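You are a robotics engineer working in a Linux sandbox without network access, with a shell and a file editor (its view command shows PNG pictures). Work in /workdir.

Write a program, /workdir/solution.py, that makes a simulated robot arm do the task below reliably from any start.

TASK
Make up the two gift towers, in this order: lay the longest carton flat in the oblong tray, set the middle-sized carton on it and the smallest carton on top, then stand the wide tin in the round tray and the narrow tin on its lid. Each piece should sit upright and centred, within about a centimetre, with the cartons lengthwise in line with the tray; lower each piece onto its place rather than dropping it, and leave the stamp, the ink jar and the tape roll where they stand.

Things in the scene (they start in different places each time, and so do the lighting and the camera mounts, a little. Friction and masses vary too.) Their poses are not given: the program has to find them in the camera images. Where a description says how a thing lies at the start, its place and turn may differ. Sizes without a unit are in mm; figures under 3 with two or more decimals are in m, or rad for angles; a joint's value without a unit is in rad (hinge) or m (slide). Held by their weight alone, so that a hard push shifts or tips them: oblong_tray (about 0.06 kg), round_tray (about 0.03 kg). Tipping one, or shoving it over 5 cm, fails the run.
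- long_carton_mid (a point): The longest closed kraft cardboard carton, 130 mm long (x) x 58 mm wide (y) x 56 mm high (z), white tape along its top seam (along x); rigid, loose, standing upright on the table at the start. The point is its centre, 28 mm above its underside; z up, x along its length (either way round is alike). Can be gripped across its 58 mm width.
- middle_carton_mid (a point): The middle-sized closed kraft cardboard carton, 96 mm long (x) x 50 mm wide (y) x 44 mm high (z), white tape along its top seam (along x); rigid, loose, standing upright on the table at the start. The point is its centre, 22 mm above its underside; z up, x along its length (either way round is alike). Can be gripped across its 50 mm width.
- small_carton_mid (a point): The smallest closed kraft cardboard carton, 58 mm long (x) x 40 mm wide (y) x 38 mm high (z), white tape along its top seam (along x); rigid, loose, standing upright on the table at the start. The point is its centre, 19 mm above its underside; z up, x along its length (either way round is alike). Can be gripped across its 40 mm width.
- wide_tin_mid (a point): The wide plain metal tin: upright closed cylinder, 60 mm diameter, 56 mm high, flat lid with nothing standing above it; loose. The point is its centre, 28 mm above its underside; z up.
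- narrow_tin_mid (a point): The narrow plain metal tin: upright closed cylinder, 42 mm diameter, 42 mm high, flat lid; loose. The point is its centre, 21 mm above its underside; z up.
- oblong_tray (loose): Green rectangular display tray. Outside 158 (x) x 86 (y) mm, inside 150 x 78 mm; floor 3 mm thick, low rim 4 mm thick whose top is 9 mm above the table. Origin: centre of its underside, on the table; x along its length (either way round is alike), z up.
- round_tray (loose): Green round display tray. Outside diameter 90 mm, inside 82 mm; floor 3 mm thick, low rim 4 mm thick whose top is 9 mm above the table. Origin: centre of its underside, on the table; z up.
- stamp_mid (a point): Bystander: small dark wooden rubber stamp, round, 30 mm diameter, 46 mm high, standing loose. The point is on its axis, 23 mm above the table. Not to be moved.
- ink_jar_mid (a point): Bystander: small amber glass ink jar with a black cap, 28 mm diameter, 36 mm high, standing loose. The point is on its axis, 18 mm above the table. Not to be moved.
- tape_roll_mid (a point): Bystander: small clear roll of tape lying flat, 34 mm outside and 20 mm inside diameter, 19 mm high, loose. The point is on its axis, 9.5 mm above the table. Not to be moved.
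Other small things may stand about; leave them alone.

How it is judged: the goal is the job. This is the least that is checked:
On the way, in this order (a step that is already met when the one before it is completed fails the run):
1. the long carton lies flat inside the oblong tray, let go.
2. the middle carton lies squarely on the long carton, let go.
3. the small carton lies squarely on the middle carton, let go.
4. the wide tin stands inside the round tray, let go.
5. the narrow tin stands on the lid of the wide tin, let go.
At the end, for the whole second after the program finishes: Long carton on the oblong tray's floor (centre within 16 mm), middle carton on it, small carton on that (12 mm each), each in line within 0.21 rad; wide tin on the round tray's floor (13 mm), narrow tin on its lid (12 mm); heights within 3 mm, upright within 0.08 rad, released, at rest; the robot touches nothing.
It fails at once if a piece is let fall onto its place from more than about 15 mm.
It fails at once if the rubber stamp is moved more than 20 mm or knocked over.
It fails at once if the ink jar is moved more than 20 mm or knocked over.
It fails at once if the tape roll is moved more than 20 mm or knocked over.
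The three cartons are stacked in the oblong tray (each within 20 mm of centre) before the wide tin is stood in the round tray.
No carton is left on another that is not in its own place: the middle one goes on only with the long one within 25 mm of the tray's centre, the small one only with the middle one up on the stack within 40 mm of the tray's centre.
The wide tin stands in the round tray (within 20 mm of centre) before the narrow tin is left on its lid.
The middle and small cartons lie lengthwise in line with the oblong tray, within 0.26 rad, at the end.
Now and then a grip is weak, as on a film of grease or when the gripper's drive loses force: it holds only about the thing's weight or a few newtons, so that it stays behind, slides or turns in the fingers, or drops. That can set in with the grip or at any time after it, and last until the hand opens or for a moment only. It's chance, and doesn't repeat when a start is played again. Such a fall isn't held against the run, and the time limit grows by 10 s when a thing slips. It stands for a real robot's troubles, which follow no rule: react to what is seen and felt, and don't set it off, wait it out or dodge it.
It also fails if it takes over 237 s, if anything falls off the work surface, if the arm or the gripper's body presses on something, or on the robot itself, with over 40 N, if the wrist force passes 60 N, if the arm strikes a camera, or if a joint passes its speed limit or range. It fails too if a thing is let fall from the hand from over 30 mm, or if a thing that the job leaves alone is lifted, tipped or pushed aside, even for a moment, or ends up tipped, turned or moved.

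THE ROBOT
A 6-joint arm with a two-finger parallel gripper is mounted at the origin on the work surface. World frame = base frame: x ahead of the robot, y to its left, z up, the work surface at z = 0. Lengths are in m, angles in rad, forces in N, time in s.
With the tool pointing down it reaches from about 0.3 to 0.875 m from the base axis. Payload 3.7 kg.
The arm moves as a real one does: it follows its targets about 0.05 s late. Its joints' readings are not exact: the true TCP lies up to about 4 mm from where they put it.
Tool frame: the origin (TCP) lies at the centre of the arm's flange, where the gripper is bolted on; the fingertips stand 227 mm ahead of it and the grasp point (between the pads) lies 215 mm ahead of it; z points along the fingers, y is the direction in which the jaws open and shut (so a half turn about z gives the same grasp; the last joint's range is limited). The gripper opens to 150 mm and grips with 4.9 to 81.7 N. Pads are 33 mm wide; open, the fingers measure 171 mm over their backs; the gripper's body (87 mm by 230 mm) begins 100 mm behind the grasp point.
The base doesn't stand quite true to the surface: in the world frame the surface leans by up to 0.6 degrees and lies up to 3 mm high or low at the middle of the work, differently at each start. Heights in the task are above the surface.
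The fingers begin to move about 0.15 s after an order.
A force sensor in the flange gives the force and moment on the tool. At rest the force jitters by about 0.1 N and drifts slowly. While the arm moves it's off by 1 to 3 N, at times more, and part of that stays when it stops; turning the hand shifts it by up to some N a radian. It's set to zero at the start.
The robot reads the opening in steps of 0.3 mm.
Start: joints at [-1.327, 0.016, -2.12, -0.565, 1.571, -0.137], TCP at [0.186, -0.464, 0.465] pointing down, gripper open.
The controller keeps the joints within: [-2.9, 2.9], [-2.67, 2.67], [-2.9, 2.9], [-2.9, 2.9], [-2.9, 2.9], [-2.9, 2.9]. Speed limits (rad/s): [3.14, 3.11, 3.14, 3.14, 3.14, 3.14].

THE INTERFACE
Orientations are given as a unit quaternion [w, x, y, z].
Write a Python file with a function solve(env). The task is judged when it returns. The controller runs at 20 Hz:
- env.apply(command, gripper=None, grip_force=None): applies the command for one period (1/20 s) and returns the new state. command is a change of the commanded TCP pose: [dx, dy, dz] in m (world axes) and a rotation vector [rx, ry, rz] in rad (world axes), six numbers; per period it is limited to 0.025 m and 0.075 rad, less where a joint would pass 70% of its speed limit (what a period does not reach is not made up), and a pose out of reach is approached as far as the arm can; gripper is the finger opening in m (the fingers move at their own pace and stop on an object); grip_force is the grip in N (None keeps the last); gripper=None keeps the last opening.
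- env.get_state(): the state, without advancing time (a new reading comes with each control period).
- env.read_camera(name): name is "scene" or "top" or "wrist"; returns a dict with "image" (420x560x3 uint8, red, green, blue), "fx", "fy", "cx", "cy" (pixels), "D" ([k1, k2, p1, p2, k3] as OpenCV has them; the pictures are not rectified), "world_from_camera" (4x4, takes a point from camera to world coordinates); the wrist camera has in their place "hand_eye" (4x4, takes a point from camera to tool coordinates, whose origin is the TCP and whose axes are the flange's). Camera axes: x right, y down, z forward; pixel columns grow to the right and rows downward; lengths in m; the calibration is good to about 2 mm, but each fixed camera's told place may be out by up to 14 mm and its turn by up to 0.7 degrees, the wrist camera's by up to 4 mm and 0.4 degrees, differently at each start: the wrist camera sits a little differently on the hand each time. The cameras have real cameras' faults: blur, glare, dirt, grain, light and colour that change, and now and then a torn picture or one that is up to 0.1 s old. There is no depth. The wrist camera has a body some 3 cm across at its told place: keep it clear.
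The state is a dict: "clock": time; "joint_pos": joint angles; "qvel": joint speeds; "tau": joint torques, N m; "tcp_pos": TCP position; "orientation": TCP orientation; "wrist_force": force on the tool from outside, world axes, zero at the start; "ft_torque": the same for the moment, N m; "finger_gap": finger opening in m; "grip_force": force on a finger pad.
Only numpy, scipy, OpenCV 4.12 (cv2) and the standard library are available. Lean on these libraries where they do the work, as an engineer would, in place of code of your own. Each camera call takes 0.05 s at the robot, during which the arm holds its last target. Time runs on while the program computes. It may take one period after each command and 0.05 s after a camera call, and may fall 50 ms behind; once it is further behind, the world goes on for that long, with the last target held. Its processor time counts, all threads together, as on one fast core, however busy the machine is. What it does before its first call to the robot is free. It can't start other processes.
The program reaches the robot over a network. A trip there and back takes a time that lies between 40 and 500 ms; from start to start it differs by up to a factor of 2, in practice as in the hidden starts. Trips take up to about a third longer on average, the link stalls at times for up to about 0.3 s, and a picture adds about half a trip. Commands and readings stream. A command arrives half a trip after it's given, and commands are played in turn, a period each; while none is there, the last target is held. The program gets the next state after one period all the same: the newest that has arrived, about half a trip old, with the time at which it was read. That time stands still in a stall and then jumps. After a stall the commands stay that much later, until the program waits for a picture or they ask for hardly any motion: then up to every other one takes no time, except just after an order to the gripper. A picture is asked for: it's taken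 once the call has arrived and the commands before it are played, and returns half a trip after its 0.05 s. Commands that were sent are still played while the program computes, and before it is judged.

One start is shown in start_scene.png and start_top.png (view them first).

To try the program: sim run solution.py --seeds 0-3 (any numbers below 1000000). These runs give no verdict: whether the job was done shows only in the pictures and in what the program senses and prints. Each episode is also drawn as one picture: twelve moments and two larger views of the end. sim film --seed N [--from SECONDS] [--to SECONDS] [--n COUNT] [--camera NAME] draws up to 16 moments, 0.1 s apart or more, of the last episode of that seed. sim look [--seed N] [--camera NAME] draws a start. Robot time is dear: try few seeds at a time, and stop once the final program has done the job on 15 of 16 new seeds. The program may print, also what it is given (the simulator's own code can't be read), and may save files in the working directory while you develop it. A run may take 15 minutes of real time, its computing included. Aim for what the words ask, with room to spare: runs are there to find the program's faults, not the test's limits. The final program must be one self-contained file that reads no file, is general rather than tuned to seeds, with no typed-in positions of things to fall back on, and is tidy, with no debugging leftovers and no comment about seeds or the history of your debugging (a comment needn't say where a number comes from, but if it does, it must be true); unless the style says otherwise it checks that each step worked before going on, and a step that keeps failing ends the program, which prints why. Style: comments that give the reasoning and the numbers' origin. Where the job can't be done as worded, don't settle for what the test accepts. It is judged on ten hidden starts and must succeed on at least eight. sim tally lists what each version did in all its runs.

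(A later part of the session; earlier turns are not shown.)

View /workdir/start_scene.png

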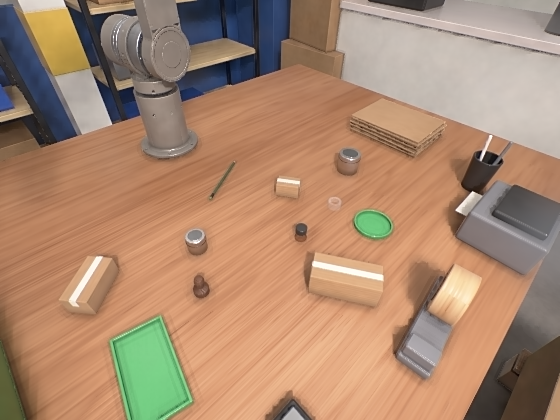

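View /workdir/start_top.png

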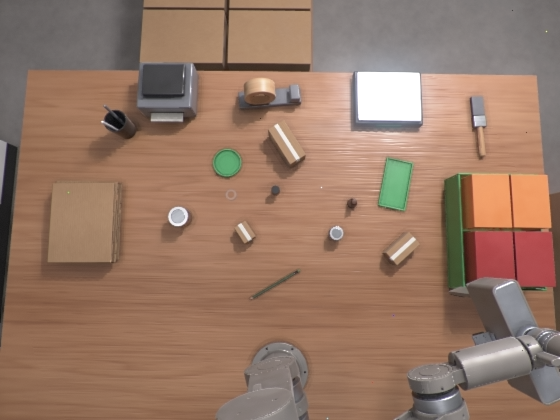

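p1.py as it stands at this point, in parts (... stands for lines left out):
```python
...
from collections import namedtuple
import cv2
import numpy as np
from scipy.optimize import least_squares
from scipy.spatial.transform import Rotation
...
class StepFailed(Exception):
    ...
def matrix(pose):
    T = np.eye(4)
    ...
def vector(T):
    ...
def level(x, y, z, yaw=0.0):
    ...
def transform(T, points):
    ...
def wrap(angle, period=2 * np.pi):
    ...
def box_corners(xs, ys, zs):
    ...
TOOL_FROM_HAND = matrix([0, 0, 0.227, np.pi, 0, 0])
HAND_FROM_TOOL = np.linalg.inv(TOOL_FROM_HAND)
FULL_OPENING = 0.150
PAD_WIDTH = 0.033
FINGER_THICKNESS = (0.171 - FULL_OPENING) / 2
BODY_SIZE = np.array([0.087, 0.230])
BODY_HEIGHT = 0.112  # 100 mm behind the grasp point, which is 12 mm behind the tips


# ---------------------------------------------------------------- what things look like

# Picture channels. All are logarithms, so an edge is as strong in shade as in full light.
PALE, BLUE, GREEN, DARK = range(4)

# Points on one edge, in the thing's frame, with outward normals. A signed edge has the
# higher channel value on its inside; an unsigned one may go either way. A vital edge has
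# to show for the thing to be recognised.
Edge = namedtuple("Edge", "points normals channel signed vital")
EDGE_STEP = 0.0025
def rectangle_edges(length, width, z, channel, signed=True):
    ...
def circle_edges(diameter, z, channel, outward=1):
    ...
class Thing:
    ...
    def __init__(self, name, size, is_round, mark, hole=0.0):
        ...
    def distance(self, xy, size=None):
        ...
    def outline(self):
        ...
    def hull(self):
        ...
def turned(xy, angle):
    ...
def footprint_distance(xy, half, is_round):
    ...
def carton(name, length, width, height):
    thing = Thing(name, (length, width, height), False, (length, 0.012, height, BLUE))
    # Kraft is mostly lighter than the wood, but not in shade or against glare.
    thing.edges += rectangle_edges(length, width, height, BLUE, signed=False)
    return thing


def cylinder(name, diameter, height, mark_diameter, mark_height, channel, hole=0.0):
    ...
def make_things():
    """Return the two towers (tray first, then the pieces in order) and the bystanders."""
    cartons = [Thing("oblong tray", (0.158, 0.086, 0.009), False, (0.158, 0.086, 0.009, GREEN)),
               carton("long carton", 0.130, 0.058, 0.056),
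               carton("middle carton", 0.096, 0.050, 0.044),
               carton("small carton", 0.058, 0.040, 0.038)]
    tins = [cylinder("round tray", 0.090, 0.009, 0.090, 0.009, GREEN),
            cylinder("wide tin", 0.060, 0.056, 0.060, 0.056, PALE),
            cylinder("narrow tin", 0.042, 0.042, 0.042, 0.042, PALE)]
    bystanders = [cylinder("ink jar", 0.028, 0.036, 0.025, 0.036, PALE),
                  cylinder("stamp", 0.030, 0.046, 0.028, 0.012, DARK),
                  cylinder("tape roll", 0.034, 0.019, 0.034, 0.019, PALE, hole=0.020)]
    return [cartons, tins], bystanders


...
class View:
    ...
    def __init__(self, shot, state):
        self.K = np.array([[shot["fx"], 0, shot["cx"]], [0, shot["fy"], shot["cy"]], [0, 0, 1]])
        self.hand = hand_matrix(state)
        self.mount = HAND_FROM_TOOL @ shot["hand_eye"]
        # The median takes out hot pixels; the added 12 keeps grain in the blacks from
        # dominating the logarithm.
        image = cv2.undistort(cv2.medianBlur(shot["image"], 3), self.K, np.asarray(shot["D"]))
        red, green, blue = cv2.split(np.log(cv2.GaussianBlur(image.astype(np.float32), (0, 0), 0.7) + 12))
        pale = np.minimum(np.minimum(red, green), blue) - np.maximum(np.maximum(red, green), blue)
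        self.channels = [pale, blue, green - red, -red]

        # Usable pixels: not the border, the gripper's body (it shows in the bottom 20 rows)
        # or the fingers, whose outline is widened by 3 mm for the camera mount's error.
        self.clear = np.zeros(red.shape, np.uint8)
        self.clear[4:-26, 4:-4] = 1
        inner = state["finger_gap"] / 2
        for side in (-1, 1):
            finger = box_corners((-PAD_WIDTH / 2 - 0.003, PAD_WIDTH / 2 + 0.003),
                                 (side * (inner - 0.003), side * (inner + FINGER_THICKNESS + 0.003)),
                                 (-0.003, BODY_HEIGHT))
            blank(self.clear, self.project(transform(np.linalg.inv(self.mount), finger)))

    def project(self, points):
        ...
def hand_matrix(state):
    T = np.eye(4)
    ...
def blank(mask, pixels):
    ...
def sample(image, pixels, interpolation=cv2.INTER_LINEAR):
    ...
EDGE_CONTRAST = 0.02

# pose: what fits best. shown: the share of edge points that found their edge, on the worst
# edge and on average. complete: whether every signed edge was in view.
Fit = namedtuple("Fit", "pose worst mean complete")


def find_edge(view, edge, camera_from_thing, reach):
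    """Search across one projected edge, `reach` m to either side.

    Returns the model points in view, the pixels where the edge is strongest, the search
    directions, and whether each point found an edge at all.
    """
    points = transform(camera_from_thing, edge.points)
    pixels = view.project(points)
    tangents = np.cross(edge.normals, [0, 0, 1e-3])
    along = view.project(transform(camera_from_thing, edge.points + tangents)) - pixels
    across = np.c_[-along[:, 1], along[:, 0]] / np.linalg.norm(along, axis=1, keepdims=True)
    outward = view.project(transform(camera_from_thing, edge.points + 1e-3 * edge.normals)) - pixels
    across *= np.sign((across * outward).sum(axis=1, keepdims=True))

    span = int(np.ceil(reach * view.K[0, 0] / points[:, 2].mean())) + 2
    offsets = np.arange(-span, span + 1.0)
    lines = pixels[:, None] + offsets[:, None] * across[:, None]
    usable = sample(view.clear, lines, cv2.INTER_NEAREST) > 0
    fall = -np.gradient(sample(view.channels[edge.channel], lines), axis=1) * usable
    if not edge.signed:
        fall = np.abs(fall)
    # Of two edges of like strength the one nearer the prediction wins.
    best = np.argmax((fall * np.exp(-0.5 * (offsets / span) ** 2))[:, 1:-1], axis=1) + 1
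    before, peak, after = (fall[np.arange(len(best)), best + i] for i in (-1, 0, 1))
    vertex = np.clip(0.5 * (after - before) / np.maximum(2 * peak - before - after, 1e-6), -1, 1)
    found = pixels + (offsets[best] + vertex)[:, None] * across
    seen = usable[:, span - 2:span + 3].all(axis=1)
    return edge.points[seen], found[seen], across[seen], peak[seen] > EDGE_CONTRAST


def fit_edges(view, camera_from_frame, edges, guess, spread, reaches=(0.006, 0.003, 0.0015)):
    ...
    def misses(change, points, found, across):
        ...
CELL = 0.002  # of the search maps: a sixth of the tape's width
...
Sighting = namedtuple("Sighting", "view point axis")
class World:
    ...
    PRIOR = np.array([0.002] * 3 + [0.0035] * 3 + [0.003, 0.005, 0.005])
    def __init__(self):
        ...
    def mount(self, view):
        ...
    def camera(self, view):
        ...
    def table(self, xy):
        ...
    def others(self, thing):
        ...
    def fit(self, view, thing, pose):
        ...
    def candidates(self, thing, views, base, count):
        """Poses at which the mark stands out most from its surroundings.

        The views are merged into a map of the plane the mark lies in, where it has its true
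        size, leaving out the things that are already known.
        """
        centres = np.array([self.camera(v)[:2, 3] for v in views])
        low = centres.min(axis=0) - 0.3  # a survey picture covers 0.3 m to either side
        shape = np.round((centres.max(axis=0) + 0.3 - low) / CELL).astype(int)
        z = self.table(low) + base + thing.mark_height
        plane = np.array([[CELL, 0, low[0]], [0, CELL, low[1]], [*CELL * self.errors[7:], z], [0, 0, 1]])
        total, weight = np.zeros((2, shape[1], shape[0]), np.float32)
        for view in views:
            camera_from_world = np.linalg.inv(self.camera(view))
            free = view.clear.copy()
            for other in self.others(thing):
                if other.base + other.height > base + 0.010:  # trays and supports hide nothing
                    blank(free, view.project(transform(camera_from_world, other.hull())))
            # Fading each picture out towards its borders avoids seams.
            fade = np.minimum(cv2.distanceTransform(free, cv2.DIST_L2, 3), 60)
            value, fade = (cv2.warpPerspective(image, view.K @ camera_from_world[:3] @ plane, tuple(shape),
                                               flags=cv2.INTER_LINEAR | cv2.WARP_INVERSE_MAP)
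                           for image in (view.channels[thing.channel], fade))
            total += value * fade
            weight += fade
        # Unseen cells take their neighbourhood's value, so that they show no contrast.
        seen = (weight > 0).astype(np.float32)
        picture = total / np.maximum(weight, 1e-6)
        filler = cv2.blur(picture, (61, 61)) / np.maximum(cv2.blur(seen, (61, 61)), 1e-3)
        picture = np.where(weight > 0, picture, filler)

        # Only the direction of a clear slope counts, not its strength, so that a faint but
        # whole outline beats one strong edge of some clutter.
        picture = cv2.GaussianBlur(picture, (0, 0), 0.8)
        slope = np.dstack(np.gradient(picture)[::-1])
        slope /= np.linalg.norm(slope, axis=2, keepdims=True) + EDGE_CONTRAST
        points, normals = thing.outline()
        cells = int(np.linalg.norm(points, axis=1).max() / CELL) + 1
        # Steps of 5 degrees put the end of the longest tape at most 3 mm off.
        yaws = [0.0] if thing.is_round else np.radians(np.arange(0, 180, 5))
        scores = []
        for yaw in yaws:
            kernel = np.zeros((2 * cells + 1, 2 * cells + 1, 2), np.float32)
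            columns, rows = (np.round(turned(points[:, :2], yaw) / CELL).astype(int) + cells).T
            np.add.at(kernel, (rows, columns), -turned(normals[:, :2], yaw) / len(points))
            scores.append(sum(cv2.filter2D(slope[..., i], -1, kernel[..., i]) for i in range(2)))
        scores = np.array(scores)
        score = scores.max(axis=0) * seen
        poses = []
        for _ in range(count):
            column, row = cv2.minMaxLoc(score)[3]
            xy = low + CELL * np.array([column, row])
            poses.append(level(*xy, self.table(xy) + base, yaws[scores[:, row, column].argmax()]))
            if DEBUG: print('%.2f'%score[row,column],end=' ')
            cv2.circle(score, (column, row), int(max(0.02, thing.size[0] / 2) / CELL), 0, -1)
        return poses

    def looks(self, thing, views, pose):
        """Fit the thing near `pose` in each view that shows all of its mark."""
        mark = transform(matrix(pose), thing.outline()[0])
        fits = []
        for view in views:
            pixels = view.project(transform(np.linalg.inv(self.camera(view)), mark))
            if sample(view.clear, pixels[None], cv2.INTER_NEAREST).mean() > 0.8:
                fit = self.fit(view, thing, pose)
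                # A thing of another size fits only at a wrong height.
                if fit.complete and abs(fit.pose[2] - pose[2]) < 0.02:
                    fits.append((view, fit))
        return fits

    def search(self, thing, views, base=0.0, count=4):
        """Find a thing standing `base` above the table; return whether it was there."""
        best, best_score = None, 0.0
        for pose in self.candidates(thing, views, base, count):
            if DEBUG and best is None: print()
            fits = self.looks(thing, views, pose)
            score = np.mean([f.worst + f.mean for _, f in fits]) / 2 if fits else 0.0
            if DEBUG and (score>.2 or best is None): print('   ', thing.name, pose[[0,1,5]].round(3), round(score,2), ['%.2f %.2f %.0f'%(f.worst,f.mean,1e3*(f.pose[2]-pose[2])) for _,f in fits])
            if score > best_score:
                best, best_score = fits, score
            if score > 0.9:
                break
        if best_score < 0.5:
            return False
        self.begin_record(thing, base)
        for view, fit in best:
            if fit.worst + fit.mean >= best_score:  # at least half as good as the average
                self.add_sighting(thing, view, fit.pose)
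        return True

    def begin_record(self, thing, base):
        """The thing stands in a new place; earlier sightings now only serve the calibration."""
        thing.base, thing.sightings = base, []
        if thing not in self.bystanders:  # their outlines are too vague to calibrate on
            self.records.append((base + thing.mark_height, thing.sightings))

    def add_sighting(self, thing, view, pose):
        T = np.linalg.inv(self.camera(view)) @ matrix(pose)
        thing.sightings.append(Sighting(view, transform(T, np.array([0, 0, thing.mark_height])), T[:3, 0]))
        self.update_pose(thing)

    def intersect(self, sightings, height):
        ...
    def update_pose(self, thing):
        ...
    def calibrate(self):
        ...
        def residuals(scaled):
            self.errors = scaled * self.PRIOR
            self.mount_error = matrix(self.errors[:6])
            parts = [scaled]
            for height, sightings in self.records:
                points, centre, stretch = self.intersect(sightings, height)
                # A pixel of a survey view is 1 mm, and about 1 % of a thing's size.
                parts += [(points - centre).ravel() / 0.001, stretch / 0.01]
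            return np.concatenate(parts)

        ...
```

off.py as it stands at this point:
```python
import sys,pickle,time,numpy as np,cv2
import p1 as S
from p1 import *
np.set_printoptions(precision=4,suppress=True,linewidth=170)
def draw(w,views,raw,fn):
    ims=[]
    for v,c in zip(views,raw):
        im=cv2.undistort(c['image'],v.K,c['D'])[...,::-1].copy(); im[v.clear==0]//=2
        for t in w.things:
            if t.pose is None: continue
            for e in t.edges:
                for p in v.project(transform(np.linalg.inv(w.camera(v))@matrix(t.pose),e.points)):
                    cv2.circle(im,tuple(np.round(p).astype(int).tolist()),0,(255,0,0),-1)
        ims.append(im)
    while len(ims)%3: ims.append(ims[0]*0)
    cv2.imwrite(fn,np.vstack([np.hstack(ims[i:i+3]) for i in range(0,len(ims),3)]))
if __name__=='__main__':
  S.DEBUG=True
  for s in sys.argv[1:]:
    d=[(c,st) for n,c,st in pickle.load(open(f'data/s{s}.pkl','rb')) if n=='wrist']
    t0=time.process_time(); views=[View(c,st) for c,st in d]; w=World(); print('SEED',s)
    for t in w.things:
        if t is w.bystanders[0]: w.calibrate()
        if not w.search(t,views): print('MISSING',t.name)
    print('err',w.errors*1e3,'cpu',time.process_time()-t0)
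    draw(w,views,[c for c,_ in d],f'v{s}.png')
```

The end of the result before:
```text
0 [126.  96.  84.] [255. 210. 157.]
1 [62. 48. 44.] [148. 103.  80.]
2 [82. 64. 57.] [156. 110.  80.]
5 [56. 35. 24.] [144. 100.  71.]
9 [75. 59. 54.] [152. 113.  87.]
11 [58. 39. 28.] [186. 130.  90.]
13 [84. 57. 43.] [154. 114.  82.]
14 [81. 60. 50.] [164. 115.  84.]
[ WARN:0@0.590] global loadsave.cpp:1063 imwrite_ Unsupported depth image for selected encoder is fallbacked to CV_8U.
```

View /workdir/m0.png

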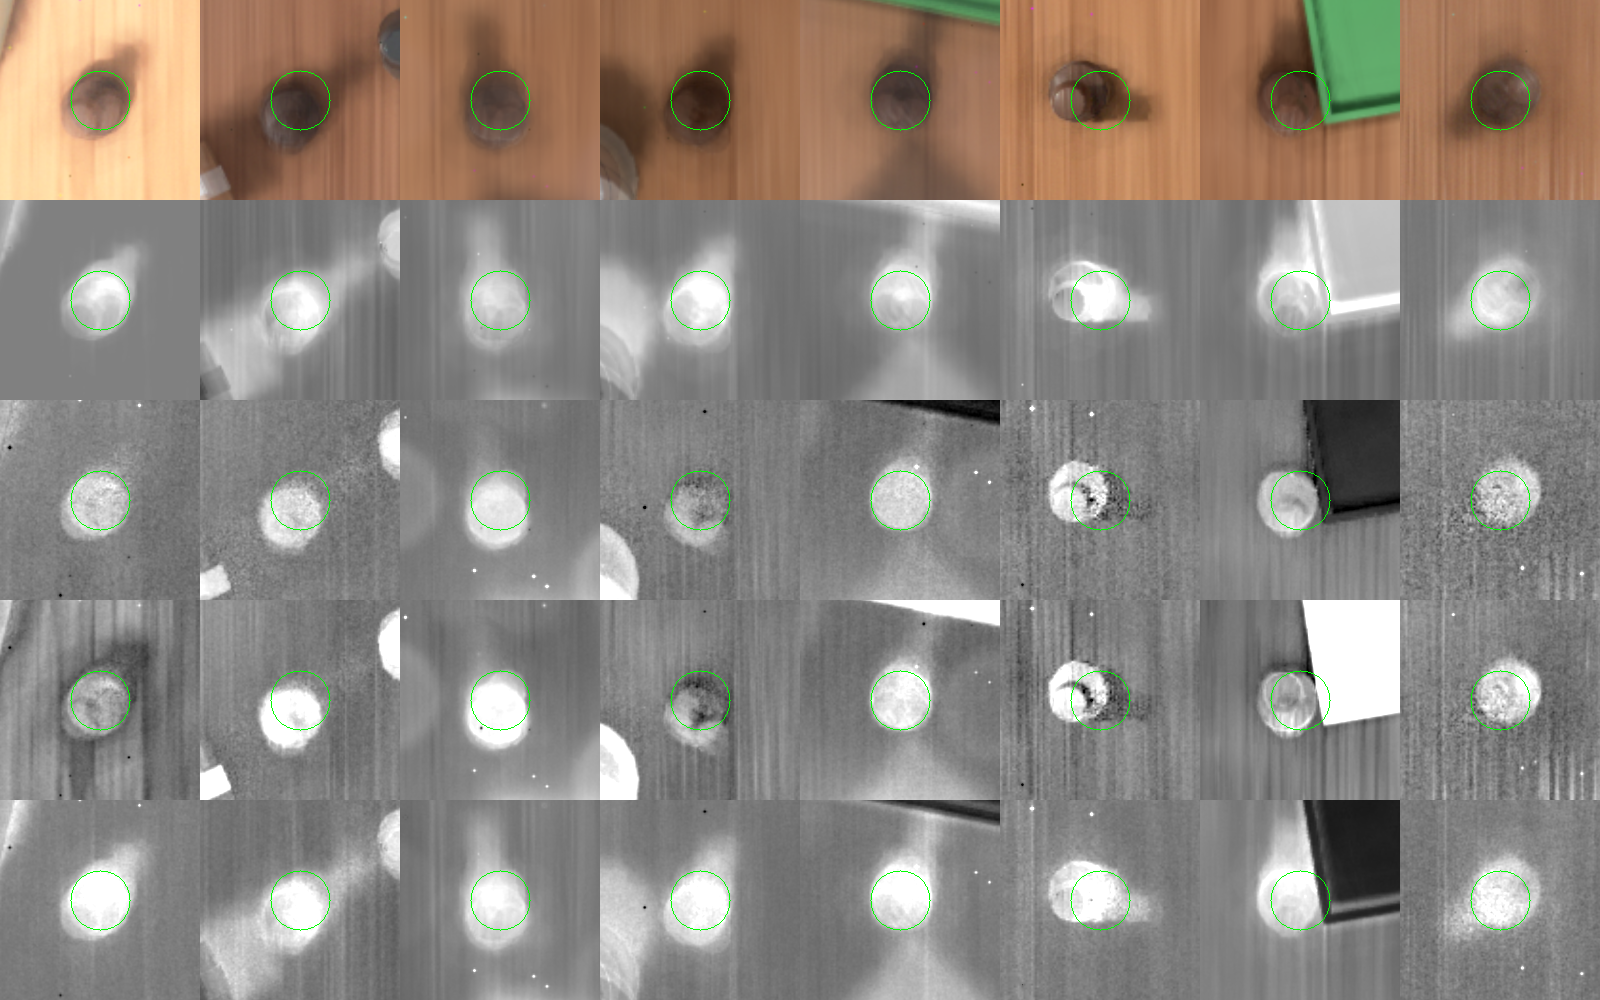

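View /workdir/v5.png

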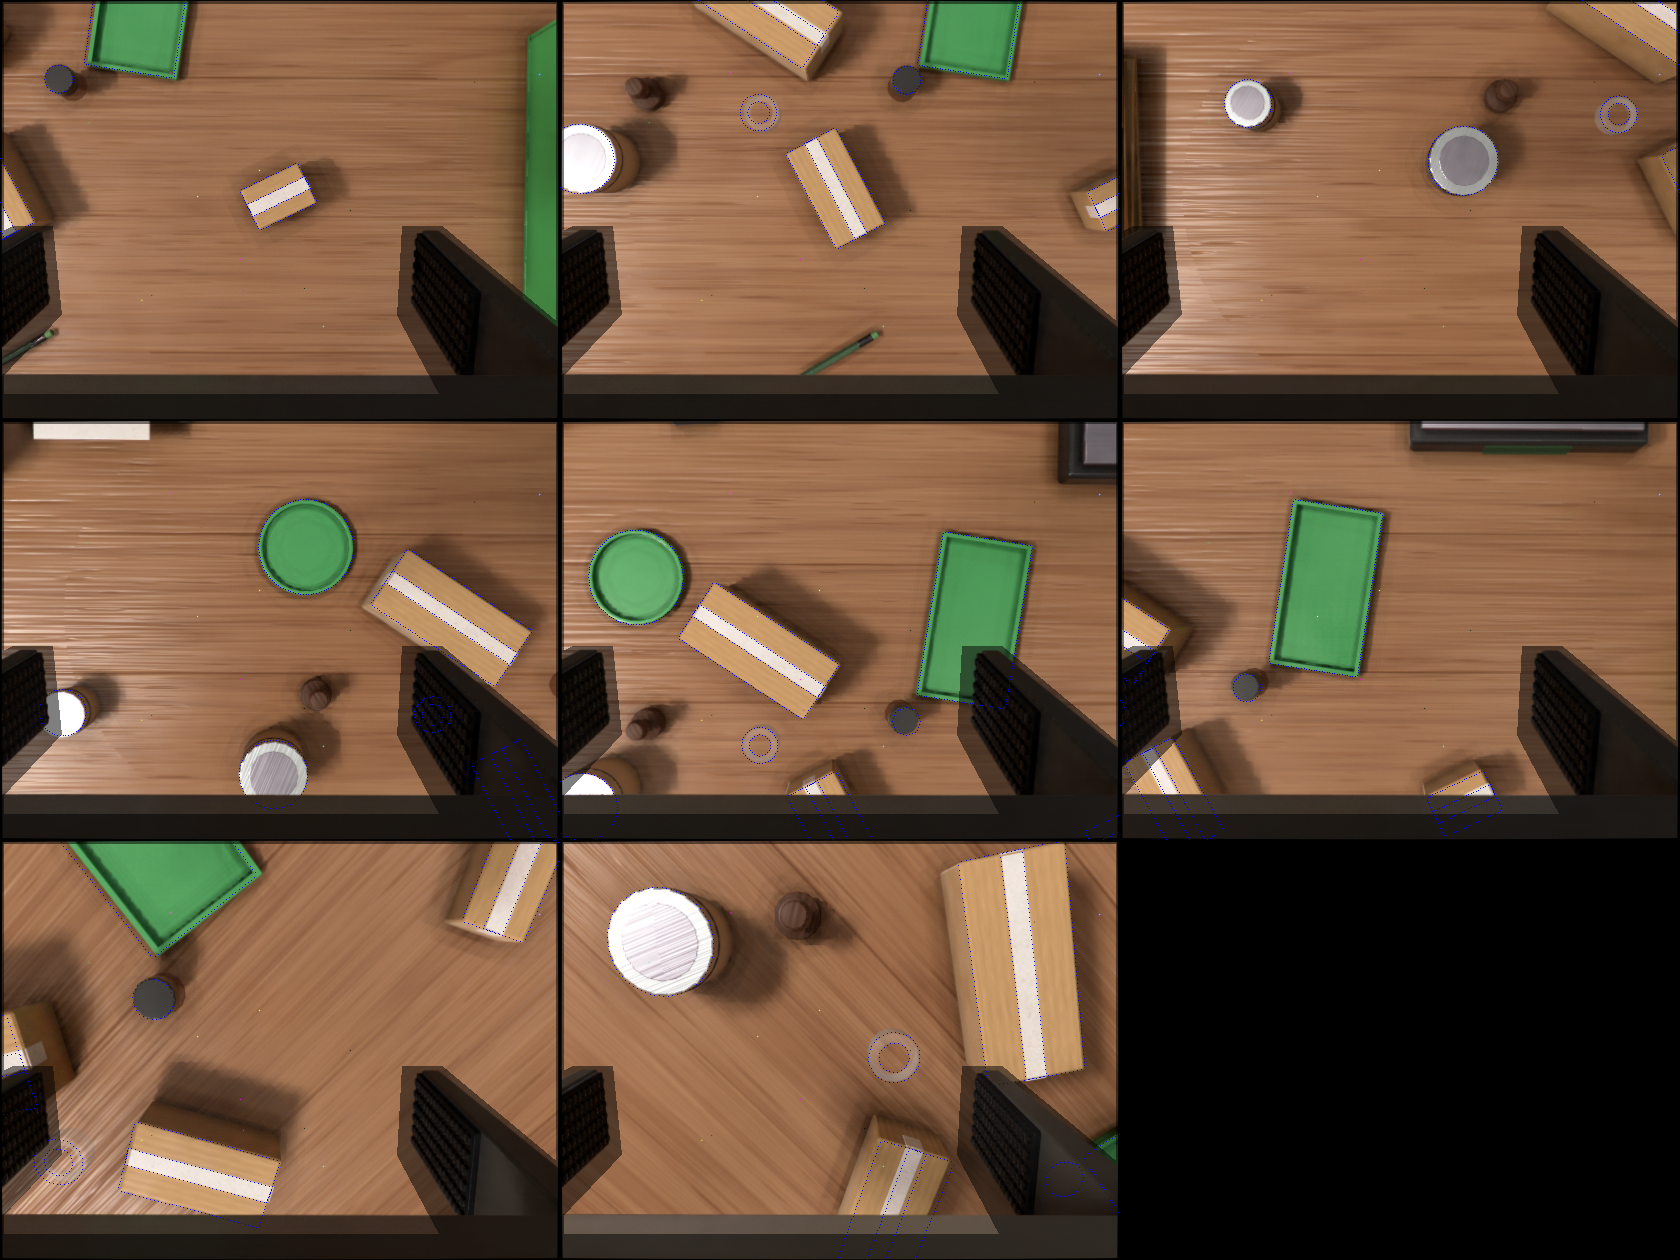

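```bash
cd /workdir; python3 - <<'E'
s=open('p1.py').read()
def rep(a,b,n=1):
    global s
    assert a in s,a
    s=s.replace(a,b)
rep('''PALE, BLUE, GREEN, DARK = range(4)''','''PALE = 0   # lack of colour: tape, lids, the ink cap and the tape roll against the orange wood
BLUE = 1   # sharper than PALE, and the last to clip when a picture is overexposed
GREEN = 2  # the trays
DUSKY = 3  # dark and purplish: tells the stamp from a shadow, which keeps the wood's hue''')
rep("green - red, -red]","green - red, 2 * blue - 2.4 * green]")
rep("0.028, 0.012, DARK)","0.028, 0.018, DUSKY)")
rep('''    thing = Thing(name, (length, width, height), False, (length, 0.012, height, BLUE))
    # Kraft is mostly lighter than the wood, but not in shade or against glare.
    thing.edges += rectangle_edges(length, width, height, BLUE, signed=False)
''','''    thing = Thing(name, (length, width, height), False, (length, 0.012, height, PALE))
    # The top's own edges are unsigned: kraft is mostly lighter than the wood, but not in
    # shade or against glare.
    thing.edges = (rectangle_edges(length, 0.012, height, BLUE)
                   + rectangle_edges(length, width, height, BLUE, signed=False))
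''')
rep("inner + FINGER_THICKNESS + 0.003","inner + FINGER_THICKNESS + 0.005")
rep("whose outline is widened by 3 mm for","whose outline is widened by a few mm for")
a=s.index("        # Unseen cells take"); b=s.index("        points, normals = thing.outline()")
s=s[:a]+'''        # Only the direction of a clear slope counts, not its strength, so that a faint but
        # whole outline beats one strong edge of some clutter. Unseen cells have no slope.
        picture = cv2.GaussianBlur(total / np.maximum(weight, 1e-6), (5, 5), 0.8)
        slope = np.dstack(np.gradient(picture)[::-1])
        slope /= np.linalg.norm(slope, axis=2, keepdims=True) + EDGE_CONTRAST
        slope[cv2.erode(weight, np.ones((5, 5))) <= 0] = 0

'''+s[b:]
rep("score = scores.max(axis=0) * seen","score = scores.max(axis=0)")
a=s.index("    def search(self"); b=s.index("    def add_sighting")
s=s[:a]+'''    def search(self, thing, views, base=0.0):
        """Find a thing standing `base` above the table; return whether it was there."""
        for pose in self.candidates(thing, views, base, count=5):
            fits = self.looks(thing, views, pose)
            if DEBUG: print('   ', thing.name, pose[[0,1,5]].round(3), ['%.2f %.2f %.0f'%(f.worst,f.mean,1e3*(f.pose[2]-pose[2])) for _,f in fits])
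            if fits:
                self.begin_record(thing, base)
                for view, fit in fits:
                    self.add_sighting(thing, view, fit.pose)
                return True
        return False

    def begin_record(self, thing, base):
        """The thing stands in a new place; earlier sightings now only serve the calibration."""
        thing.base, thing.sightings = base, []
        self.records.append((base + thing.mark_height, thing.sightings))

'''+s[b:]
rep("if fit.complete and abs(","if fit.complete and is_good(fit) and abs(")
rep('''def find_edge(''','''def is_good(fit):
    return fit.worst >= 0.6 and fit.mean >= 0.65


def find_edge(''')
rep("            for height, sightings in self.records:\n","            for height, sightings in filter(lambda record: record[1], self.records):\n")
open('p1.py','w').write(s)
s=open('off.py').read()
rep("        if not w.search(t,views): print('MISSING',t.name)","        if t in w.bystanders: t.pose=w.candidates(t,views,0,3)[0]; print(t.name,t.pose[:2])\n        elif not w.search(t,views): print('MISSING',t.name)")
open('off.py','w').write(s)
E
python3 off.py 0 1 2 5 9 11 13 14
cat > p2.py <<'E'


# ---------------------------------------------------------------- moving the arm

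PERIOD = 0.05
TRAVEL_SPEED = 0.35  # peak; with TURN_SPEED it keeps the joints under 70 % of their limit
TURN_SPEED = 1.3
CARRY_SPEED = 0.22   # a piece that slips out at this speed slides rather than tumbles
GRIP_FORCE = 20.0


class Slip(Exception):
    """The piece is not, or no longer, held as it should be."""


class Arm:
    """Moves the hand frame. `pose` is the commanded pose; readings trail it by the link's delay."""

    def __init__(self, env):
        self.env = env
        self.state = env.get_state()
        self.pose = vector(hand_matrix(self.state))
        self.held_width = None

    def step(self, pose, **gripper):
        old, new = (matrix(p) @ HAND_FROM_TOOL for p in (self.pose, pose))
        turn = Rotation.from_matrix(new[:3, :3] @ old[:3, :3].T).as_rotvec()
        self.state = self.env.apply(np.r_[new[:3, 3] - old[:3, 3], turn], **gripper)
        self.pose = np.array(pose)
        if self.held_width is not None and self.state["finger_gap"] < self.held_width - 0.005:
            self.held_width = None
            raise Slip("it fell out of the fingers")

    def wait(self, periods):
        for _ in range(periods):
            self.step(self.pose)

    def follow(self, path, speed=TRAVEL_SPEED):
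        """Pass through the poses of `path`, starting and stopping smoothly."""
        path = np.vstack([self.pose, path])
        legs = np.diff(path, axis=0)
        times = np.r_[0, np.cumsum(np.hypot(np.linalg.norm(legs[:, :3], axis=1) / speed,
                                            np.linalg.norm(legs[:, 3:], axis=1) / TURN_SPEED))]
        # A cosine ramp peaks at pi/2 times its mean speed; the extra periods soften short moves.
        periods = int(times[-1] * np.pi / 2 / PERIOD) + 5
        for phase in np.linspace(0, np.pi, periods + 1)[1:]:
            time = times[-1] * (1 - np.cos(phase)) / 2
            self.step([np.interp(time, times, column) for column in path.T])

    def move_z(self, z, speed=TRAVEL_SPEED):
        self.follow(np.r_[self.pose[:2], z, self.pose[3:]], speed)

    def swing(self, pose):
        """Go to `pose` round the base, as a straight line might pass inside the least reach."""
        path = np.linspace(self.pose, pose, 20)
        radii = np.linalg.norm(path[:, :2], axis=1)
        path[:, :2] *= (np.linspace(radii[0], radii[-1], 20) / radii)[:, None]
        self.follow(path[1:])

    def set_fingers(self, opening):
        """Order an opening and wait until the fingers are there or press on something."""
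        self.step(self.pose, gripper=opening, grip_force=GRIP_FORCE)
        closing = opening < self.state["finger_gap"]
        for _ in range(60):  # 3 s: a full stroke takes 1 s, the rest is for the link
            self.wait(1)
            if abs(self.state["finger_gap"] - opening) < 0.001:
                break
            if closing and self.state["grip_force"] > GRIP_FORCE / 2:
                break

    def release(self, opening):
        self.held_width = None
        self.set_fingers(opening)

    def look(self):
        """Take a wrist picture at rest, so that one 0.1 s old still matches the pose."""
        self.wait(5)
        shot = self.env.read_camera("wrist")
        self.state = self.env.get_state()
        view = View(shot, self.state)
        # The controller drops what a period did not reach; if so, count on from where the
        # hand really is. It settles within 1 mm otherwise.
        lag = vector(view.hand) - self.pose
        lag[3:] = wrap(lag[3:])
        if np.abs(lag[:3]).max() > 0.004 or np.abs(lag[3:]).max() > 0.02:
            self.pose = self.pose + lag
            if DEBUG: print('RESYNC', lag)
        return view

    def push(self):
        """The upward force on the hand."""
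        return self.state["wrist_force"][2]

    def touch_down(self, lowest):
        """Creep down until the held piece is felt to rest, but not below `lowest`.

        The force is judged against its value at rest just before, since moves shift its zero.
        Returns whether contact was felt.
        """
        readings = []
        for _ in range(4):
            self.wait(1)
            readings.append(self.push())
        zero = np.median(readings)
        idle = 0
        while idle < 14:  # at the bottom, wait out a round trip for the last readings
            clock = self.state["clock"]
            if self.push() - zero > TOUCH_FORCE:
                return True
            pose = self.pose.copy()
            if pose[2] > lowest:
                pose[2] -= CREEP_SPEED * PERIOD
            else:
                idle += 1
            self.step(pose)
            if DEBUG: LOG.append((self.state['clock'], self.pose[2], hand_matrix(self.state)[2,3], self.push()-zero))
            for _ in range(20):  # don't go on blind while the link stalls
                if self.state["clock"] > clock:
                    break
                self.wait(1)
        return False


TOUCH_FORCE = 2.5
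CREEP_SPEED = 0.004


# ---------------------------------------------------------------- planning

TIP_HEIGHT = 0.012    # of the fingertips above a piece's underside: a deep grip, yet clear of
                      # the support and of a tray's rim, which is 6 mm above its floor
TRAY_FLOOR = 0.003
RELEASE_GAP = 0.004   # per side; the open fingers then stay within the trays' outlines
SAFE_ROOM = 0.008     # more room than this, about three times the position error, gains nothing
MAX_WRIST_TURN = 1.9  # from straight ahead; keeps the last joint in range, the camera off the arm

Grip = namedtuple("Grip", "pose width opening place_yaw")


def outline_points(size):
    return np.vstack([e.points[:, :2] for e in rectangle_edges(*size, 0.0, None)]
                     + [box_corners((-0.5, 0.5), (-0.5, 0.5), (0,))[:, :2] * size])


FINGER_OUTLINE = outline_points(np.array([PAD_WIDTH, FINGER_THICKNESS]))
BODY_OUTLINE = outline_points(BODY_SIZE)


def room(hand, opening, obstacles):
    """The least sideways gap between the gripper and the obstacles that reach up to it."""
    shift = np.array([0, (opening + FINGER_THICKNESS) / 2])
    fingers = np.vstack([FINGER_OUTLINE + shift, FINGER_OUTLINE - shift])
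    gaps = [SAFE_ROOM]
    for points, underside in ((fingers, hand[2] - 0.004), (BODY_OUTLINE, hand[2] + BODY_HEIGHT - 0.012)):
        xy = turned(points, hand[5]) + hand[:2]
        gaps += [t.distance(xy).min() for t in obstacles
                 if t.pose[2] + t.height > underside and np.linalg.norm(t.pose[:2] - hand[:2]) < 0.25]
    return min(gaps)


def wrist_yaws(xy, yaw, period):
    """The hand yaws equal to `yaw` modulo `period` that the wrist can take at `xy`, each with
    its turn from straight ahead, least first."""
    ahead = np.arctan2(xy[1], xy[0])
    turns = wrap(yaw - ahead, period) + period * np.arange(-12, 13)
    return [(ahead + turn, abs(turn)) for turn in sorted(turns, key=abs) if abs(turn) < MAX_WRIST_TURN]


def plan_grip(piece, goal, obstacles):
    """Choose the grip with the most room both where the piece stands and at `goal`.

    Costs are in m of room: a grip off the middle, a turned wrist and a lengthwise grip are
    each taken only when they buy a few mm.
    """
    # (turn of the hand against the piece, width gripped, offsets along the other side, cost)
    length, width = piece.size[:2]
    if piece.is_round:
        period, ways = np.pi / 12, [(0.0, width, [0.0], 0.0)]
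    else:
        spare = length / 2 - 0.025
        period, ways = np.pi, [(0.0, width, np.linspace(-spare, spare, 9), 0.0),
                               (np.pi / 2, length, [0.0], 0.004)]
    options = []
    for turn, gripped, offsets, cost in ways:
        for offset in offsets:
            def hand_at(pose, yaw):
                return level(*(pose[:2] + turned(np.array([offset, 0]), yaw)), pose[2] + TIP_HEIGHT, yaw)

            # Placing needs less room than picking: there is no gap to spare round the piece.
            place_room, place_yaw = max(
                (room(hand_at(goal, yaw), gripped + RELEASE_GAP, obstacles) - 0.001 * wrist, yaw)
                for yaw, wrist in wrist_yaws(goal, goal[5] + turn, period))
            for yaw, wrist in wrist_yaws(piece.pose, piece.pose[5] + turn, period):
                hand = hand_at(piece.pose, yaw)
                for gap in (0.004, 0.006, 0.009):
                    opening = min(gripped + 2 * gap, FULL_OPENING)
                    pick_room = min(gap, room(hand, opening, obstacles))
                    score = pick_room + place_room - cost - 0.08 * abs(offset) - 0.001 * wrist
                    options.append((score, pick_room, Grip(hand, gripped, opening, place_yaw)))
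    _, pick_room, grip = max(options, key=lambda option: option[0])
    if DEBUG: print('  grip', piece.name, grip, pick_room, _)
    if pick_room < 0:
        raise StepFailed(f"there is no room for the fingers round the {piece.name}")
    return grip


CARRY_HEIGHT = 0.065  # of the piece's underside: clears the tallest bystander by 19 mm
HOVER = 0.025         # above whatever is passed over, as a piece may have slid down a little


def plan_carry(start, end, hang, radius, obstacles):
    """Hand poses from above `start` to above `end` for a piece hanging `hang` below the tips.

    The piece would clear everything on a straight line too, but the path bows round other
    things where it can, so that a piece that slips out lands on bare table.
    """
    share = np.linspace(0, 1, 40)
    line = np.linspace(start, end, len(share))
    sideways = turned(end[:2] - start[:2], np.pi / 2) / max(np.linalg.norm(end[:2] - start[:2]), 0.05)
    best_cost, best = np.inf, line
    for bow in np.linspace(-0.2, 0.2, 17):
        for skew in (0.6, 1.0, 1.6):
            path = line.copy()
            path[:, :2] += bow * np.sin(np.pi * share ** skew)[:, None] * sideways
            legs = np.linalg.norm(np.diff(path[:, :2], axis=0), axis=1)
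            # A metre over something counts as ten over bare table; so does one outside the
            # arm's comfortable reach, where the table's clutter also begins.
            reach = np.linalg.norm(path[1:, :2], axis=1)
            risk = np.maximum(np.maximum(0.35 - reach, reach - 0.70), 0) / 0.01
            for thing in obstacles:
                risk += np.clip((radius + 0.015 - thing.distance(path[1:, :2])) / 0.03, 0, 1) * thing.height / 0.04
            cost = legs @ (1 + 10 * risk)
            if cost < best_cost:
                best_cost, best = cost, path
    # Fly low, and climb at 45 degrees towards anything tall. The fingers of a hand holding a
    # small piece stick out further than the piece, up to 45 mm.
    best[:, 2] = CARRY_HEIGHT
    for thing in obstacles:
        away = np.maximum(thing.distance(best[:, :2]) - max(radius, 0.045) - 0.015, 0)
        best[:, 2] = np.maximum(best[:, 2], thing.pose[2] + thing.height + HOVER - away)
    best[:, 2] += hang
    return best


# ---------------------------------------------------------------- the job

CRUISE_HEIGHT = 0.17  # of the empty fingertips: 29 mm above the finished carton tower
SURVEY_HEIGHT = 0.32  # a picture then covers about 0.5 x 0.35 m
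SURVEY_PITCH = -0.2   # makes the camera, which is tilted towards the fingers, look straight down
# (reach, bearing in degrees, wrist turn): two overlapping arcs across the arm's reach, then
# one turned view, without which the camera's sideways offset could not be told.
SURVEY = [(0.44, -45, 0), (0.44, -15, 0), (0.44, 15, 0), (0.44, 45, 0),
          (0.60, 33, 0), (0.60, 11, 0), (0.60, -11, 0), (0.60, -33, 0), (0.52, -5, -1.5)]
SEATED_OFFSET = 0.007  # "about a centimetre", less 3 mm for the error of measuring it
SEATED_TURN = 0.10
MAX_TRIES = 5


class Job:
    def __init__(self, env):
        self.world = World()
        self.arm = Arm(env)

    def run(self):
        self.survey()
        for tower in self.world.towers:
            self.build(tower)

    def say(self, text):
        print(f"{self.arm.state['clock']:6.1f} s  {text}")

    # ---- finding things

    def overview(self, reach, bearing, turn=0.0):
        arm = self.arm
        if arm.pose[2] < CRUISE_HEIGHT:
            arm.move_z(CRUISE_HEIGHT)
        arm.swing([reach * np.cos(bearing), reach * np.sin(bearing), SURVEY_HEIGHT, 0, SURVEY_PITCH, bearing + turn])
        return arm.look()

    def sweep(self, shift=0.0):
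        return [self.overview(reach - shift / 2, np.radians(bearing) + 1.5 * shift, turn) for reach, bearing, turn in SURVEY]

    def survey(self):
        world = self.world
        views = self.sweep()
        # Large things come first, so that a part of one is not taken for a smaller one.
        for thing in [t for tower in world.towers for t in tower]:
            if not world.search(thing, views):
                views += self.sweep(shift=0.08)
                if not world.search(thing, views):
                    raise StepFailed(f"the {thing.name} is nowhere to be seen")
        world.calibrate()
        # The bystanders' outlines are too vague for an edge fit, and the map's 2 mm will do.
        for thing in world.bystanders:
            thing.pose = world.candidates(thing, views, 0.0, count=1)[0]
        self.say("found everything")
        if DEBUG: print(world.errors*1e3, [(t.name, t.pose[[0,1,5]]) for t in world.things])

    def inspect(self, thing, yaw=None):
        """Measure a thing from close above where it should be; return whether it is there."""
        arm, world = self.arm, self.world
        height = max(CRUISE_HEIGHT, thing.pose[2] + thing.height + 0.08)
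        if arm.pose[2] < height:
            arm.move_z(height)
        if yaw is None:
            yaw = wrist_yaws(thing.pose, thing.pose[5], np.pi / 12 if thing.is_round else np.pi)[0][0]
        arm.step(arm.pose, gripper=FULL_OPENING)
        # A second picture, from a little aside, gets past a torn frame or a patch of glare.
        for aside in (0.0, 0.025):
            arm.swing(level(*(thing.pose[:2] + turned(np.array([-aside, aside]), yaw)), height, yaw))
            arm.set_fingers(FULL_OPENING)
            view = arm.look()
            fits = world.looks(thing, [view], thing.pose)
            if DEBUG: f=world.fit(view,thing,thing.pose); print('  inspect', thing.name, (f.pose-thing.pose)*1e3, f[1:])
            if fits:
                pose = fits[0][1].pose
                if np.linalg.norm(pose[:2] - thing.pose[:2]) > 0.006:
                    world.begin_record(thing, thing.base)  # it has been moved
                world.add_sighting(thing, view, pose)
                world.calibrate()
                return True
            if world.search(thing, [view], thing.base):
                return True
        return False

    def find_again(self, piece, xy, bases):
        """Look for a lost piece round `xy`, then everywhere, at each height it may stand at."""
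        reach, bearing = np.linalg.norm(xy), np.arctan2(xy[1], xy[0])
        self.arm.step(self.arm.pose, gripper=FULL_OPENING)
        for get_views in (lambda: [self.overview(reach - 0.05, bearing + side) for side in (-0.1, 0.1)], self.sweep):
            views = get_views()
            if any(self.world.search(piece, views, base) for base in bases):
                return
        raise StepFailed(f"the {piece.name} is nowhere to be seen standing upright")

    def in_hand(self, piece, expected):
        """The piece's pose in the hand frame, or None if it cannot be made out.

        The jaws leave it three ways to move: along the pads, down them, and about their axis.
        """
        spread = np.array([0.005, 0.002, 0.005, 0, 0, 0 if piece.is_round else 0.02])
        lengthwise = abs(wrap(expected[5], np.pi)) > np.pi / 4
        spread[3 if lengthwise else 4] = 0.1
        for _ in range(2):
            view = self.arm.look()
            fit = fit_edges(view, np.linalg.inv(self.world.mount(view)), piece.edges, expected, spread)
            if DEBUG: print('  in hand', piece.name, (fit.pose-expected)*1e3, fit[1:], self.arm.state['grip_force'], self.arm.state['finger_gap'])
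            if is_good(fit):
                return fit.pose
        return None

    # ---- handling pieces

    def build(self, tower):
        if not self.inspect(tower[0]):
            self.find_again(tower[0], tower[0].pose[:2], [0.0])
        for support, piece in zip(tower, tower[1:]):
            base = TRAY_FLOOR if support is tower[0] else support.base + support.height
            for tries in range(MAX_TRIES):
                goal = level(*support.pose[:2], support.pose[2] - support.base + base, tower[0].pose[5])
                try:
                    self.transfer(piece, goal, base)
                except Slip as slip:
                    self.say(f"{piece.name}: {slip}")
                    self.find_again(piece, self.arm.pose[:2], [0.0, base])
                    continue
                if self.inspect(piece, self.arm.pose[5]):
                    self.say(f"{piece.name} off {1e3*(piece.pose-goal)}")
                    break
            else:
                raise StepFailed(f"the {piece.name} is not in place after {MAX_TRIES} tries")

    def transfer(self, piece, goal, base):
        arm, world = self.arm, self.world
        obstacles = world.others(piece)
        if not self.inspect(piece, plan_grip(piece, goal, obstacles).pose[5]):
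            raise Slip("it is not where it was")
        grip = plan_grip(piece, goal, obstacles)
        arm.step(arm.pose, gripper=grip.opening)
        arm.swing(np.r_[grip.pose[:2], arm.pose[2], grip.pose[3:]])
        arm.set_fingers(grip.opening)
        arm.move_z(grip.pose[2], 0.2)
        arm.wait(3)
        arm.set_fingers(grip.width - 0.015)
        arm.held_width = grip.width
        expected = vector(np.linalg.inv(matrix(grip.pose)) @ matrix(piece.pose))
        expected[5] = 0 if piece.is_round else wrap(expected[5], np.pi)
        first = self.in_hand(piece, expected)
        arm.move_z(grip.pose[2] + 0.015, 0.06)
        self.in_hand(piece, expected)
        end = vector(matrix(np.r_[goal[:5], grip.place_yaw + expected[5]]) @ np.linalg.inv(matrix(expected)))
        path = plan_carry(arm.pose, end, TIP_HEIGHT, np.linalg.norm(piece.size[:2]) / 2, obstacles)
        arm.move_z(path[0, 2], CARRY_SPEED)
        arm.follow(path[1:], CARRY_SPEED)
        self.in_hand(piece, expected)
        arm.move_z(end[2] + 0.006, 0.1)
        arm.wait(10)
        LOG.clear()
        felt = arm.touch_down(end[2] - 0.005)
        for i in range(14): arm.wait(1); LOG.append((arm.state['clock'], arm.pose[2], hand_matrix(arm.state)[2,3], arm.push()))
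        L=np.array(LOG); print(felt, '\n'.join(' '.join('%5.1f'%x for x in r[::2]) for r in [(L[:,1]-end[2])*1e3,(L[:,2]-end[2])*1e3,L[:,3]]),sep='\n')
        arm.release(grip.width + 2 * RELEASE_GAP)
        piece.pose = goal.copy()
        world.begin_record(piece, base)


def solve(env):
    job = Job(env)
    try:
        job.run()
    except StepFailed as failure:
        job.say(f"stopping: {failure}")
    else:
        job.say("both towers stand")
E
cat > devtail.py <<'E'

DEBUG=True; LOG=[]
import pickle, traceback
np.set_printoptions(precision=3,suppress=True,linewidth=200,legacy='1.25')
_solve=solve
class Rec:
    def __init__(s,env): s.env=env; s.shots=[]; s.states=[]
    def get_state(s): return s.env.get_state()
    def apply(s,*a,**k):
        st=s.env.apply(*a,**k); s.states.append(st); return st
    def read_camera(s,n):
        c=s.env.read_camera(n); s.shots.append((c,s.env.get_state())); return c
def solve(env):
    r=Rec(env)
    try: _solve(r)
    except Exception: print(traceback.format_exc())
    import zlib
    fn='data/run_%d.pkl'%(zlib.crc32(r.shots[0][0]['image'].tobytes())%100000)
    pickle.dump((r.shots,r.states),open(fn,'wb')); print('saved',fn)
E
cat p1.py p2.py devtail.py > dev.py
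```

```text
SEED 0
0.90 0.34 0.33 0.32 0.32     oblong tray [0.594 0.147 2.793] ['1.00 1.00 11', '1.00 1.00 13']
0.68 0.60 0.52 0.50 0.49     long carton [ 0.474 -0.147  0.611] ['1.00 0.88 5', '1.00 0.98 4', '1.00 0.85 3']
0.63 0.63 0.55 0.52 0.51     middle carton [0.41  0.241 1.833] ['1.00 0.88 8', '1.00 0.97 12']
0.77 0.64 0.60 0.48 0.47     small carton [ 0.336 -0.249  1.309] ['1.00 1.00 7']
0.92 0.40 0.39 0.26 0.24     round tray [ 0.688 -0.123  0.   ] ['1.00 1.00 6', '1.00 1.00 8']
0.87 0.38 0.37 0.36 0.30     wide tin [0.576 0.015 0.   ] ['1.00 1.00 5', '1.00 1.00 7']
0.88 0.52 0.40 0.37 0.37     narrow tin [ 0.712 -0.023  0.   ] ['1.00 1.00 3']
0.90 0.58 0.48 ink jar [ 0.5084 -0.0327]
0.82 0.52 0.51 stamp [0.4764 0.3033]
0.83 0.26 0.26 tape roll [ 0.5264 -0.2167]
err [ 0.0034 -0.0272  1.2432  1.0715  0.4708 -0.0208  3.9203 -2.2284  2.9691] cpu 2.750912485
SEED 1
0.90 0.38 0.34 0.33 0.32     oblong tray [ 0.516 -0.323  0.349] ['1.00 1.00 5']
0.87 0.65 0.48 0.48 0.47     long carton [ 0.49  -0.173  2.705] ['1.00 1.00 2', '1.00 0.76 8']
0.87 0.63 0.54 0.49 0.49     middle carton [0.526 0.081 2.531] ['1.00 0.91 2', '1.00 0.69 6', '1.00 0.96 -1', '1.00 0.86 2']
0.85 0.66 0.58 0.52 0.51     small carton [ 0.516 -0.009  2.705] ['1.00 0.82 13', '1.00 0.97 -0', '1.00 0.78 3']
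0.93 0.45 0.43 0.37 0.26     round tray [0.576 0.233 0.   ] ['1.00 1.00 5', '1.00 1.00 3']
0.89 0.36 0.35 0.29 0.29     wide tin [0.704 0.007 0.   ] ['1.00 1.00 3', '0.78 0.94 5']
0.88 0.53 0.46 0.45 0.36     narrow tin [0.484 0.351 0.   ] ['0.69 0.92 4', '0.92 0.98 2']
0.89 0.60 0.50 ink jar [ 0.6394 -0.0926]
0.76 0.58 0.57 stamp [ 0.5834 -0.0566]
0.79 0.28 0.27 tape roll [0.4734 0.1694]
err [ 1.8497 -0.9992  0.971   2.22    3.7216 -2.1751  1.166   0.19    1.7534] cpu 3.1629766530000003
SEED 2
0.88 0.36 0.34 0.33 0.32     oblong tray [0.558 0.345 2.88 ] ['1.00 1.00 7']
0.80 0.64 0.60 0.59 0.56     long carton [ 0.586 -0.079  0.349] ['1.00 1.00 1', '1.00 1.00 -3']
0.86 0.71 0.65 0.61 0.56     middle carton [ 0.316 -0.367  0.   ] ['1.00 0.68 4']
0.86 0.73 0.65 0.62 0.59     small carton [0.502 0.099 2.967] ['1.00 1.00 -4', '1.00 0.98 4', '1.00 0.89 8', '1.00 1.00 -2', '1.00 0.82 4']
0.92 0.46 0.44 0.35 0.27     round tray [ 0.684 -0.221  0.   ] ['1.00 1.00 4', '1.00 1.00 -1']
0.88 0.53 0.36 0.36 0.34     wide tin [0.458 0.021 0.   ] ['1.00 1.00 1', '0.94 0.99 -2']
0.74 0.52 0.51 0.46 0.42     narrow tin [0.444 0.263 0.   ] []
    narrow tin [0.464 0.159 0.   ] []
    narrow tin [ 0.528 -0.215  0.   ] []
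    narrow tin [0.73  0.419 0.   ] []
    narrow tin [0.438 0.239 0.   ] []
MISSING narrow tin
0.88 0.62 0.45 ink jar [0.4679 0.1696]
0.77 0.59 0.56 stamp [ 0.5319 -0.2144]
0.72 0.41 0.29 tape roll [0.5419 0.0016]
err [-0.3203 -1.3939 -0.0885  2.176  -0.291  -6.0099 -0.0293 -1.2239  2.0275] cpu 3.1794569269999995
SEED 5
0.90 0.35 0.33 0.32 0.30     oblong tray [ 0.635 -0.151  2.967] ['1.00 1.00 4']
0.85 0.68 0.65 0.54 0.49     long carton [0.609 0.049 0.96 ] ['0.98 0.74 14', '1.00 1.00 3', '1.00 0.93 0']
0.86 0.69 0.63 0.62 0.59     middle carton [ 0.447 -0.019  0.524] ['1.00 1.00 1', '1.00 0.67 2']
0.87 0.66 0.65 0.62 0.59     small carton [ 0.439 -0.281  2.094] ['1.00 0.99 -1']
0.93 0.47 0.46 0.35 0.26     round tray [0.675 0.173 0.   ] ['1.00 1.00 3', '1.00 1.00 6']
0.91 0.36 0.35 0.34 0.33     wide tin [0.471 0.203 0.   ] ['1.00 1.00 2', '1.00 1.00 -1']
0.89 0.51 0.43 0.37 0.35     narrow tin [0.523 0.393 0.   ] ['1.00 1.00 4']
0.89 0.49 0.49 ink jar [ 0.5433 -0.0827]
0.78 0.59 0.58 stamp [0.5333 0.1613]
0.79 0.32 0.30 tape roll [0.5153 0.0513]
err [-0.0616  1.1955  0.7304 -0.3656  0.621  -2.8488  0.1956  0.8513  0.8608] cpu 3.088367732
SEED 9
0.90 0.38 0.33 0.32 0.32     oblong tray [ 0.518 -0.261  0.175] ['1.00 1.00 7', '1.00 1.00 7']
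0.82 0.67 0.56 0.52 0.50     long carton [ 0.476 -0.039  2.269] ['1.00 0.88 3', '1.00 0.86 0']
0.88 0.69 0.57 0.52 0.51     middle carton [ 0.35  -0.317  2.88 ] ['1.00 0.89 8']
0.86 0.68 0.64 0.54 0.52     small carton [0.522 0.109 2.967] ['1.00 1.00 4', '1.00 0.84 3', '1.00 0.88 10', '1.00 1.00 0', '1.00 0.92 5']
0.93 0.51 0.50 0.32 0.23     round tray [0.552 0.337 0.   ] ['1.00 1.00 5', '1.00 1.00 3']
0.88 0.34 0.33 0.32 0.32     wide tin [ 0.704 -0.033  0.   ] ['0.83 0.96 5', '0.94 0.99 1']
0.87 0.51 0.44 0.43 0.38     narrow tin [0.434 0.273 0.   ] ['1.00 1.00 -0']
0.85 0.67 0.45 ink jar [ 0.5606 -0.0003]
0.81 0.54 0.52 stamp [ 0.5126 -0.1703]
0.73 0.28 0.25 tape roll [0.4746 0.2197]
err [-0.4063 -0.1903  0.6652 -0.0794 -1.9993 -3.3264  1.8035  0.1274 -0.8318] cpu 3.029538144
SEED 11
0.93 0.35 0.34 0.33 0.32     oblong tray [0.487 0.323 2.793] ['1.00 1.00 2', '1.00 1.00 0']
0.64 0.53 0.53 0.47 0.44     long carton [0.317 0.371 0.524] []
    long carton [ 0.755 -0.297  1.571] []
    long carton [ 0.755 -0.373  1.571] []
    long carton [0.487 0.483 0.   ] []
    long carton [ 0.297 -0.029  2.094] []
MISSING long carton
0.83 0.59 0.59 0.56 0.54     middle carton [0.309 0.371 0.524] []
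    middle carton [ 0.285 -0.015  2.094] []
    middle carton [ 0.297 -0.379  2.007] []
    middle carton [0.531 0.175 2.531] []
    middle carton [0.763 0.359 1.571] []
MISSING middle carton
0.87 0.81 0.81 0.74 0.61     small carton [0.523 0.181 2.531] ['1.00 0.99 2', '1.00 0.78 10', '1.00 0.99 -1', '1.00 0.94 0']
0.93 0.48 0.47 0.34 0.24     round tray [ 0.513 -0.173  0.   ] ['1.00 1.00 -2', '1.00 1.00 2', '1.00 1.00 -3', '1.00 1.00 -1']
0.89 0.48 0.45 0.41 0.39     wide tin [ 0.451 -0.063  0.   ] ['1.00 1.00 -1', '0.89 0.97 -4']
0.90 0.50 0.44 0.44 0.44     narrow tin [0.549 0.011 0.   ] ['0.92 0.98 -2', '1.00 1.00 -3']
0.91 0.60 0.51 ink jar [0.4851 0.0081]
0.84 0.58 0.55 stamp [ 0.3771 -0.2039]
0.79 0.40 0.34 tape roll [0.3831 0.1341]
err [-1.0521 -2.4725 -0.7144  2.9583 -1.9671 -6.7077 -1.4441 -0.0432  1.3749] cpu 3.049248057
SEED 13
0.92 0.36 0.33 0.31 0.31     oblong tray [ 0.706 -0.133  2.967] ['1.00 1.00 8', '1.00 1.00 8']
0.86 0.68 0.67 0.66 0.49     long carton [ 0.434 -0.195  1.134] ['1.00 0.99 4', '1.00 0.83 3', '1.00 0.85 4']
0.88 0.68 0.66 0.64 0.55     middle carton [0.392 0.285 2.967] ['1.00 1.00 4']
0.85 0.66 0.63 0.63 0.62     small carton [0.49  0.191 0.436] ['1.00 0.84 14', '1.00 0.88 14', '1.00 0.90 11', '1.00 0.94 2']
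0.91 0.45 0.44 0.38 0.28     round tray [0.612 0.329 0.   ] ['1.00 1.00 6']
0.90 0.48 0.44 0.36 0.35     wide tin [0.668 0.075 0.   ] ['1.00 1.00 7', '1.00 1.00 3']
0.90 0.55 0.49 0.46 0.44     narrow tin [ 0.504 -0.299  0.   ] ['1.00 1.00 5', '0.92 0.98 2']
0.90 0.47 0.45 ink jar [0.5508 0.1404]
0.78 0.59 0.59 stamp [ 0.6168 -0.0856]
0.78 0.34 0.33 tape roll [0.5128 0.0044]
err [-1.0009 -0.4132  0.6879 -0.2272 -2.7455 -4.9574  3.1857  0.3412  2.7364] cpu 3.015575038999998
SEED 14
0.91 0.35 0.33 0.33 0.32     oblong tray [ 0.616 -0.229  0.262] ['1.00 1.00 10']
0.85 0.68 0.53 0.51 0.48     long carton [0.572 0.193 1.484] ['1.00 0.93 3', '1.00 0.99 6']
0.85 0.67 0.58 0.55 0.51     middle carton [ 0.43  -0.085  1.745] ['1.00 1.00 5', '1.00 0.99 6']
0.87 0.67 0.58 0.56 0.55     small carton [0.414 0.261 1.222] ['1.00 1.00 4']
0.93 0.48 0.46 0.37 0.24     round tray [0.576 0.345 0.   ] ['1.00 1.00 7', '1.00 1.00 7']
0.90 0.40 0.34 0.30 0.28     wide tin [ 0.674 -0.095  0.   ] ['1.00 1.00 5', '1.00 1.00 5']
0.87 0.50 0.46 0.38 0.34     narrow tin [ 0.456 -0.379  0.   ] ['0.92 0.96 1']
0.90 0.55 0.43 ink jar [ 0.4904 -0.1789]
0.74 0.51 0.50 stamp [ 0.5404 -0.0249]
0.74 0.29 0.28 tape roll [0.4844 0.1751]
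err [ 0.0003 -0.0261  1.0445  0.0243  0.1315 -1.2866  2.8991  1.0723  2.4611] cpu 3.0364665120000005
```

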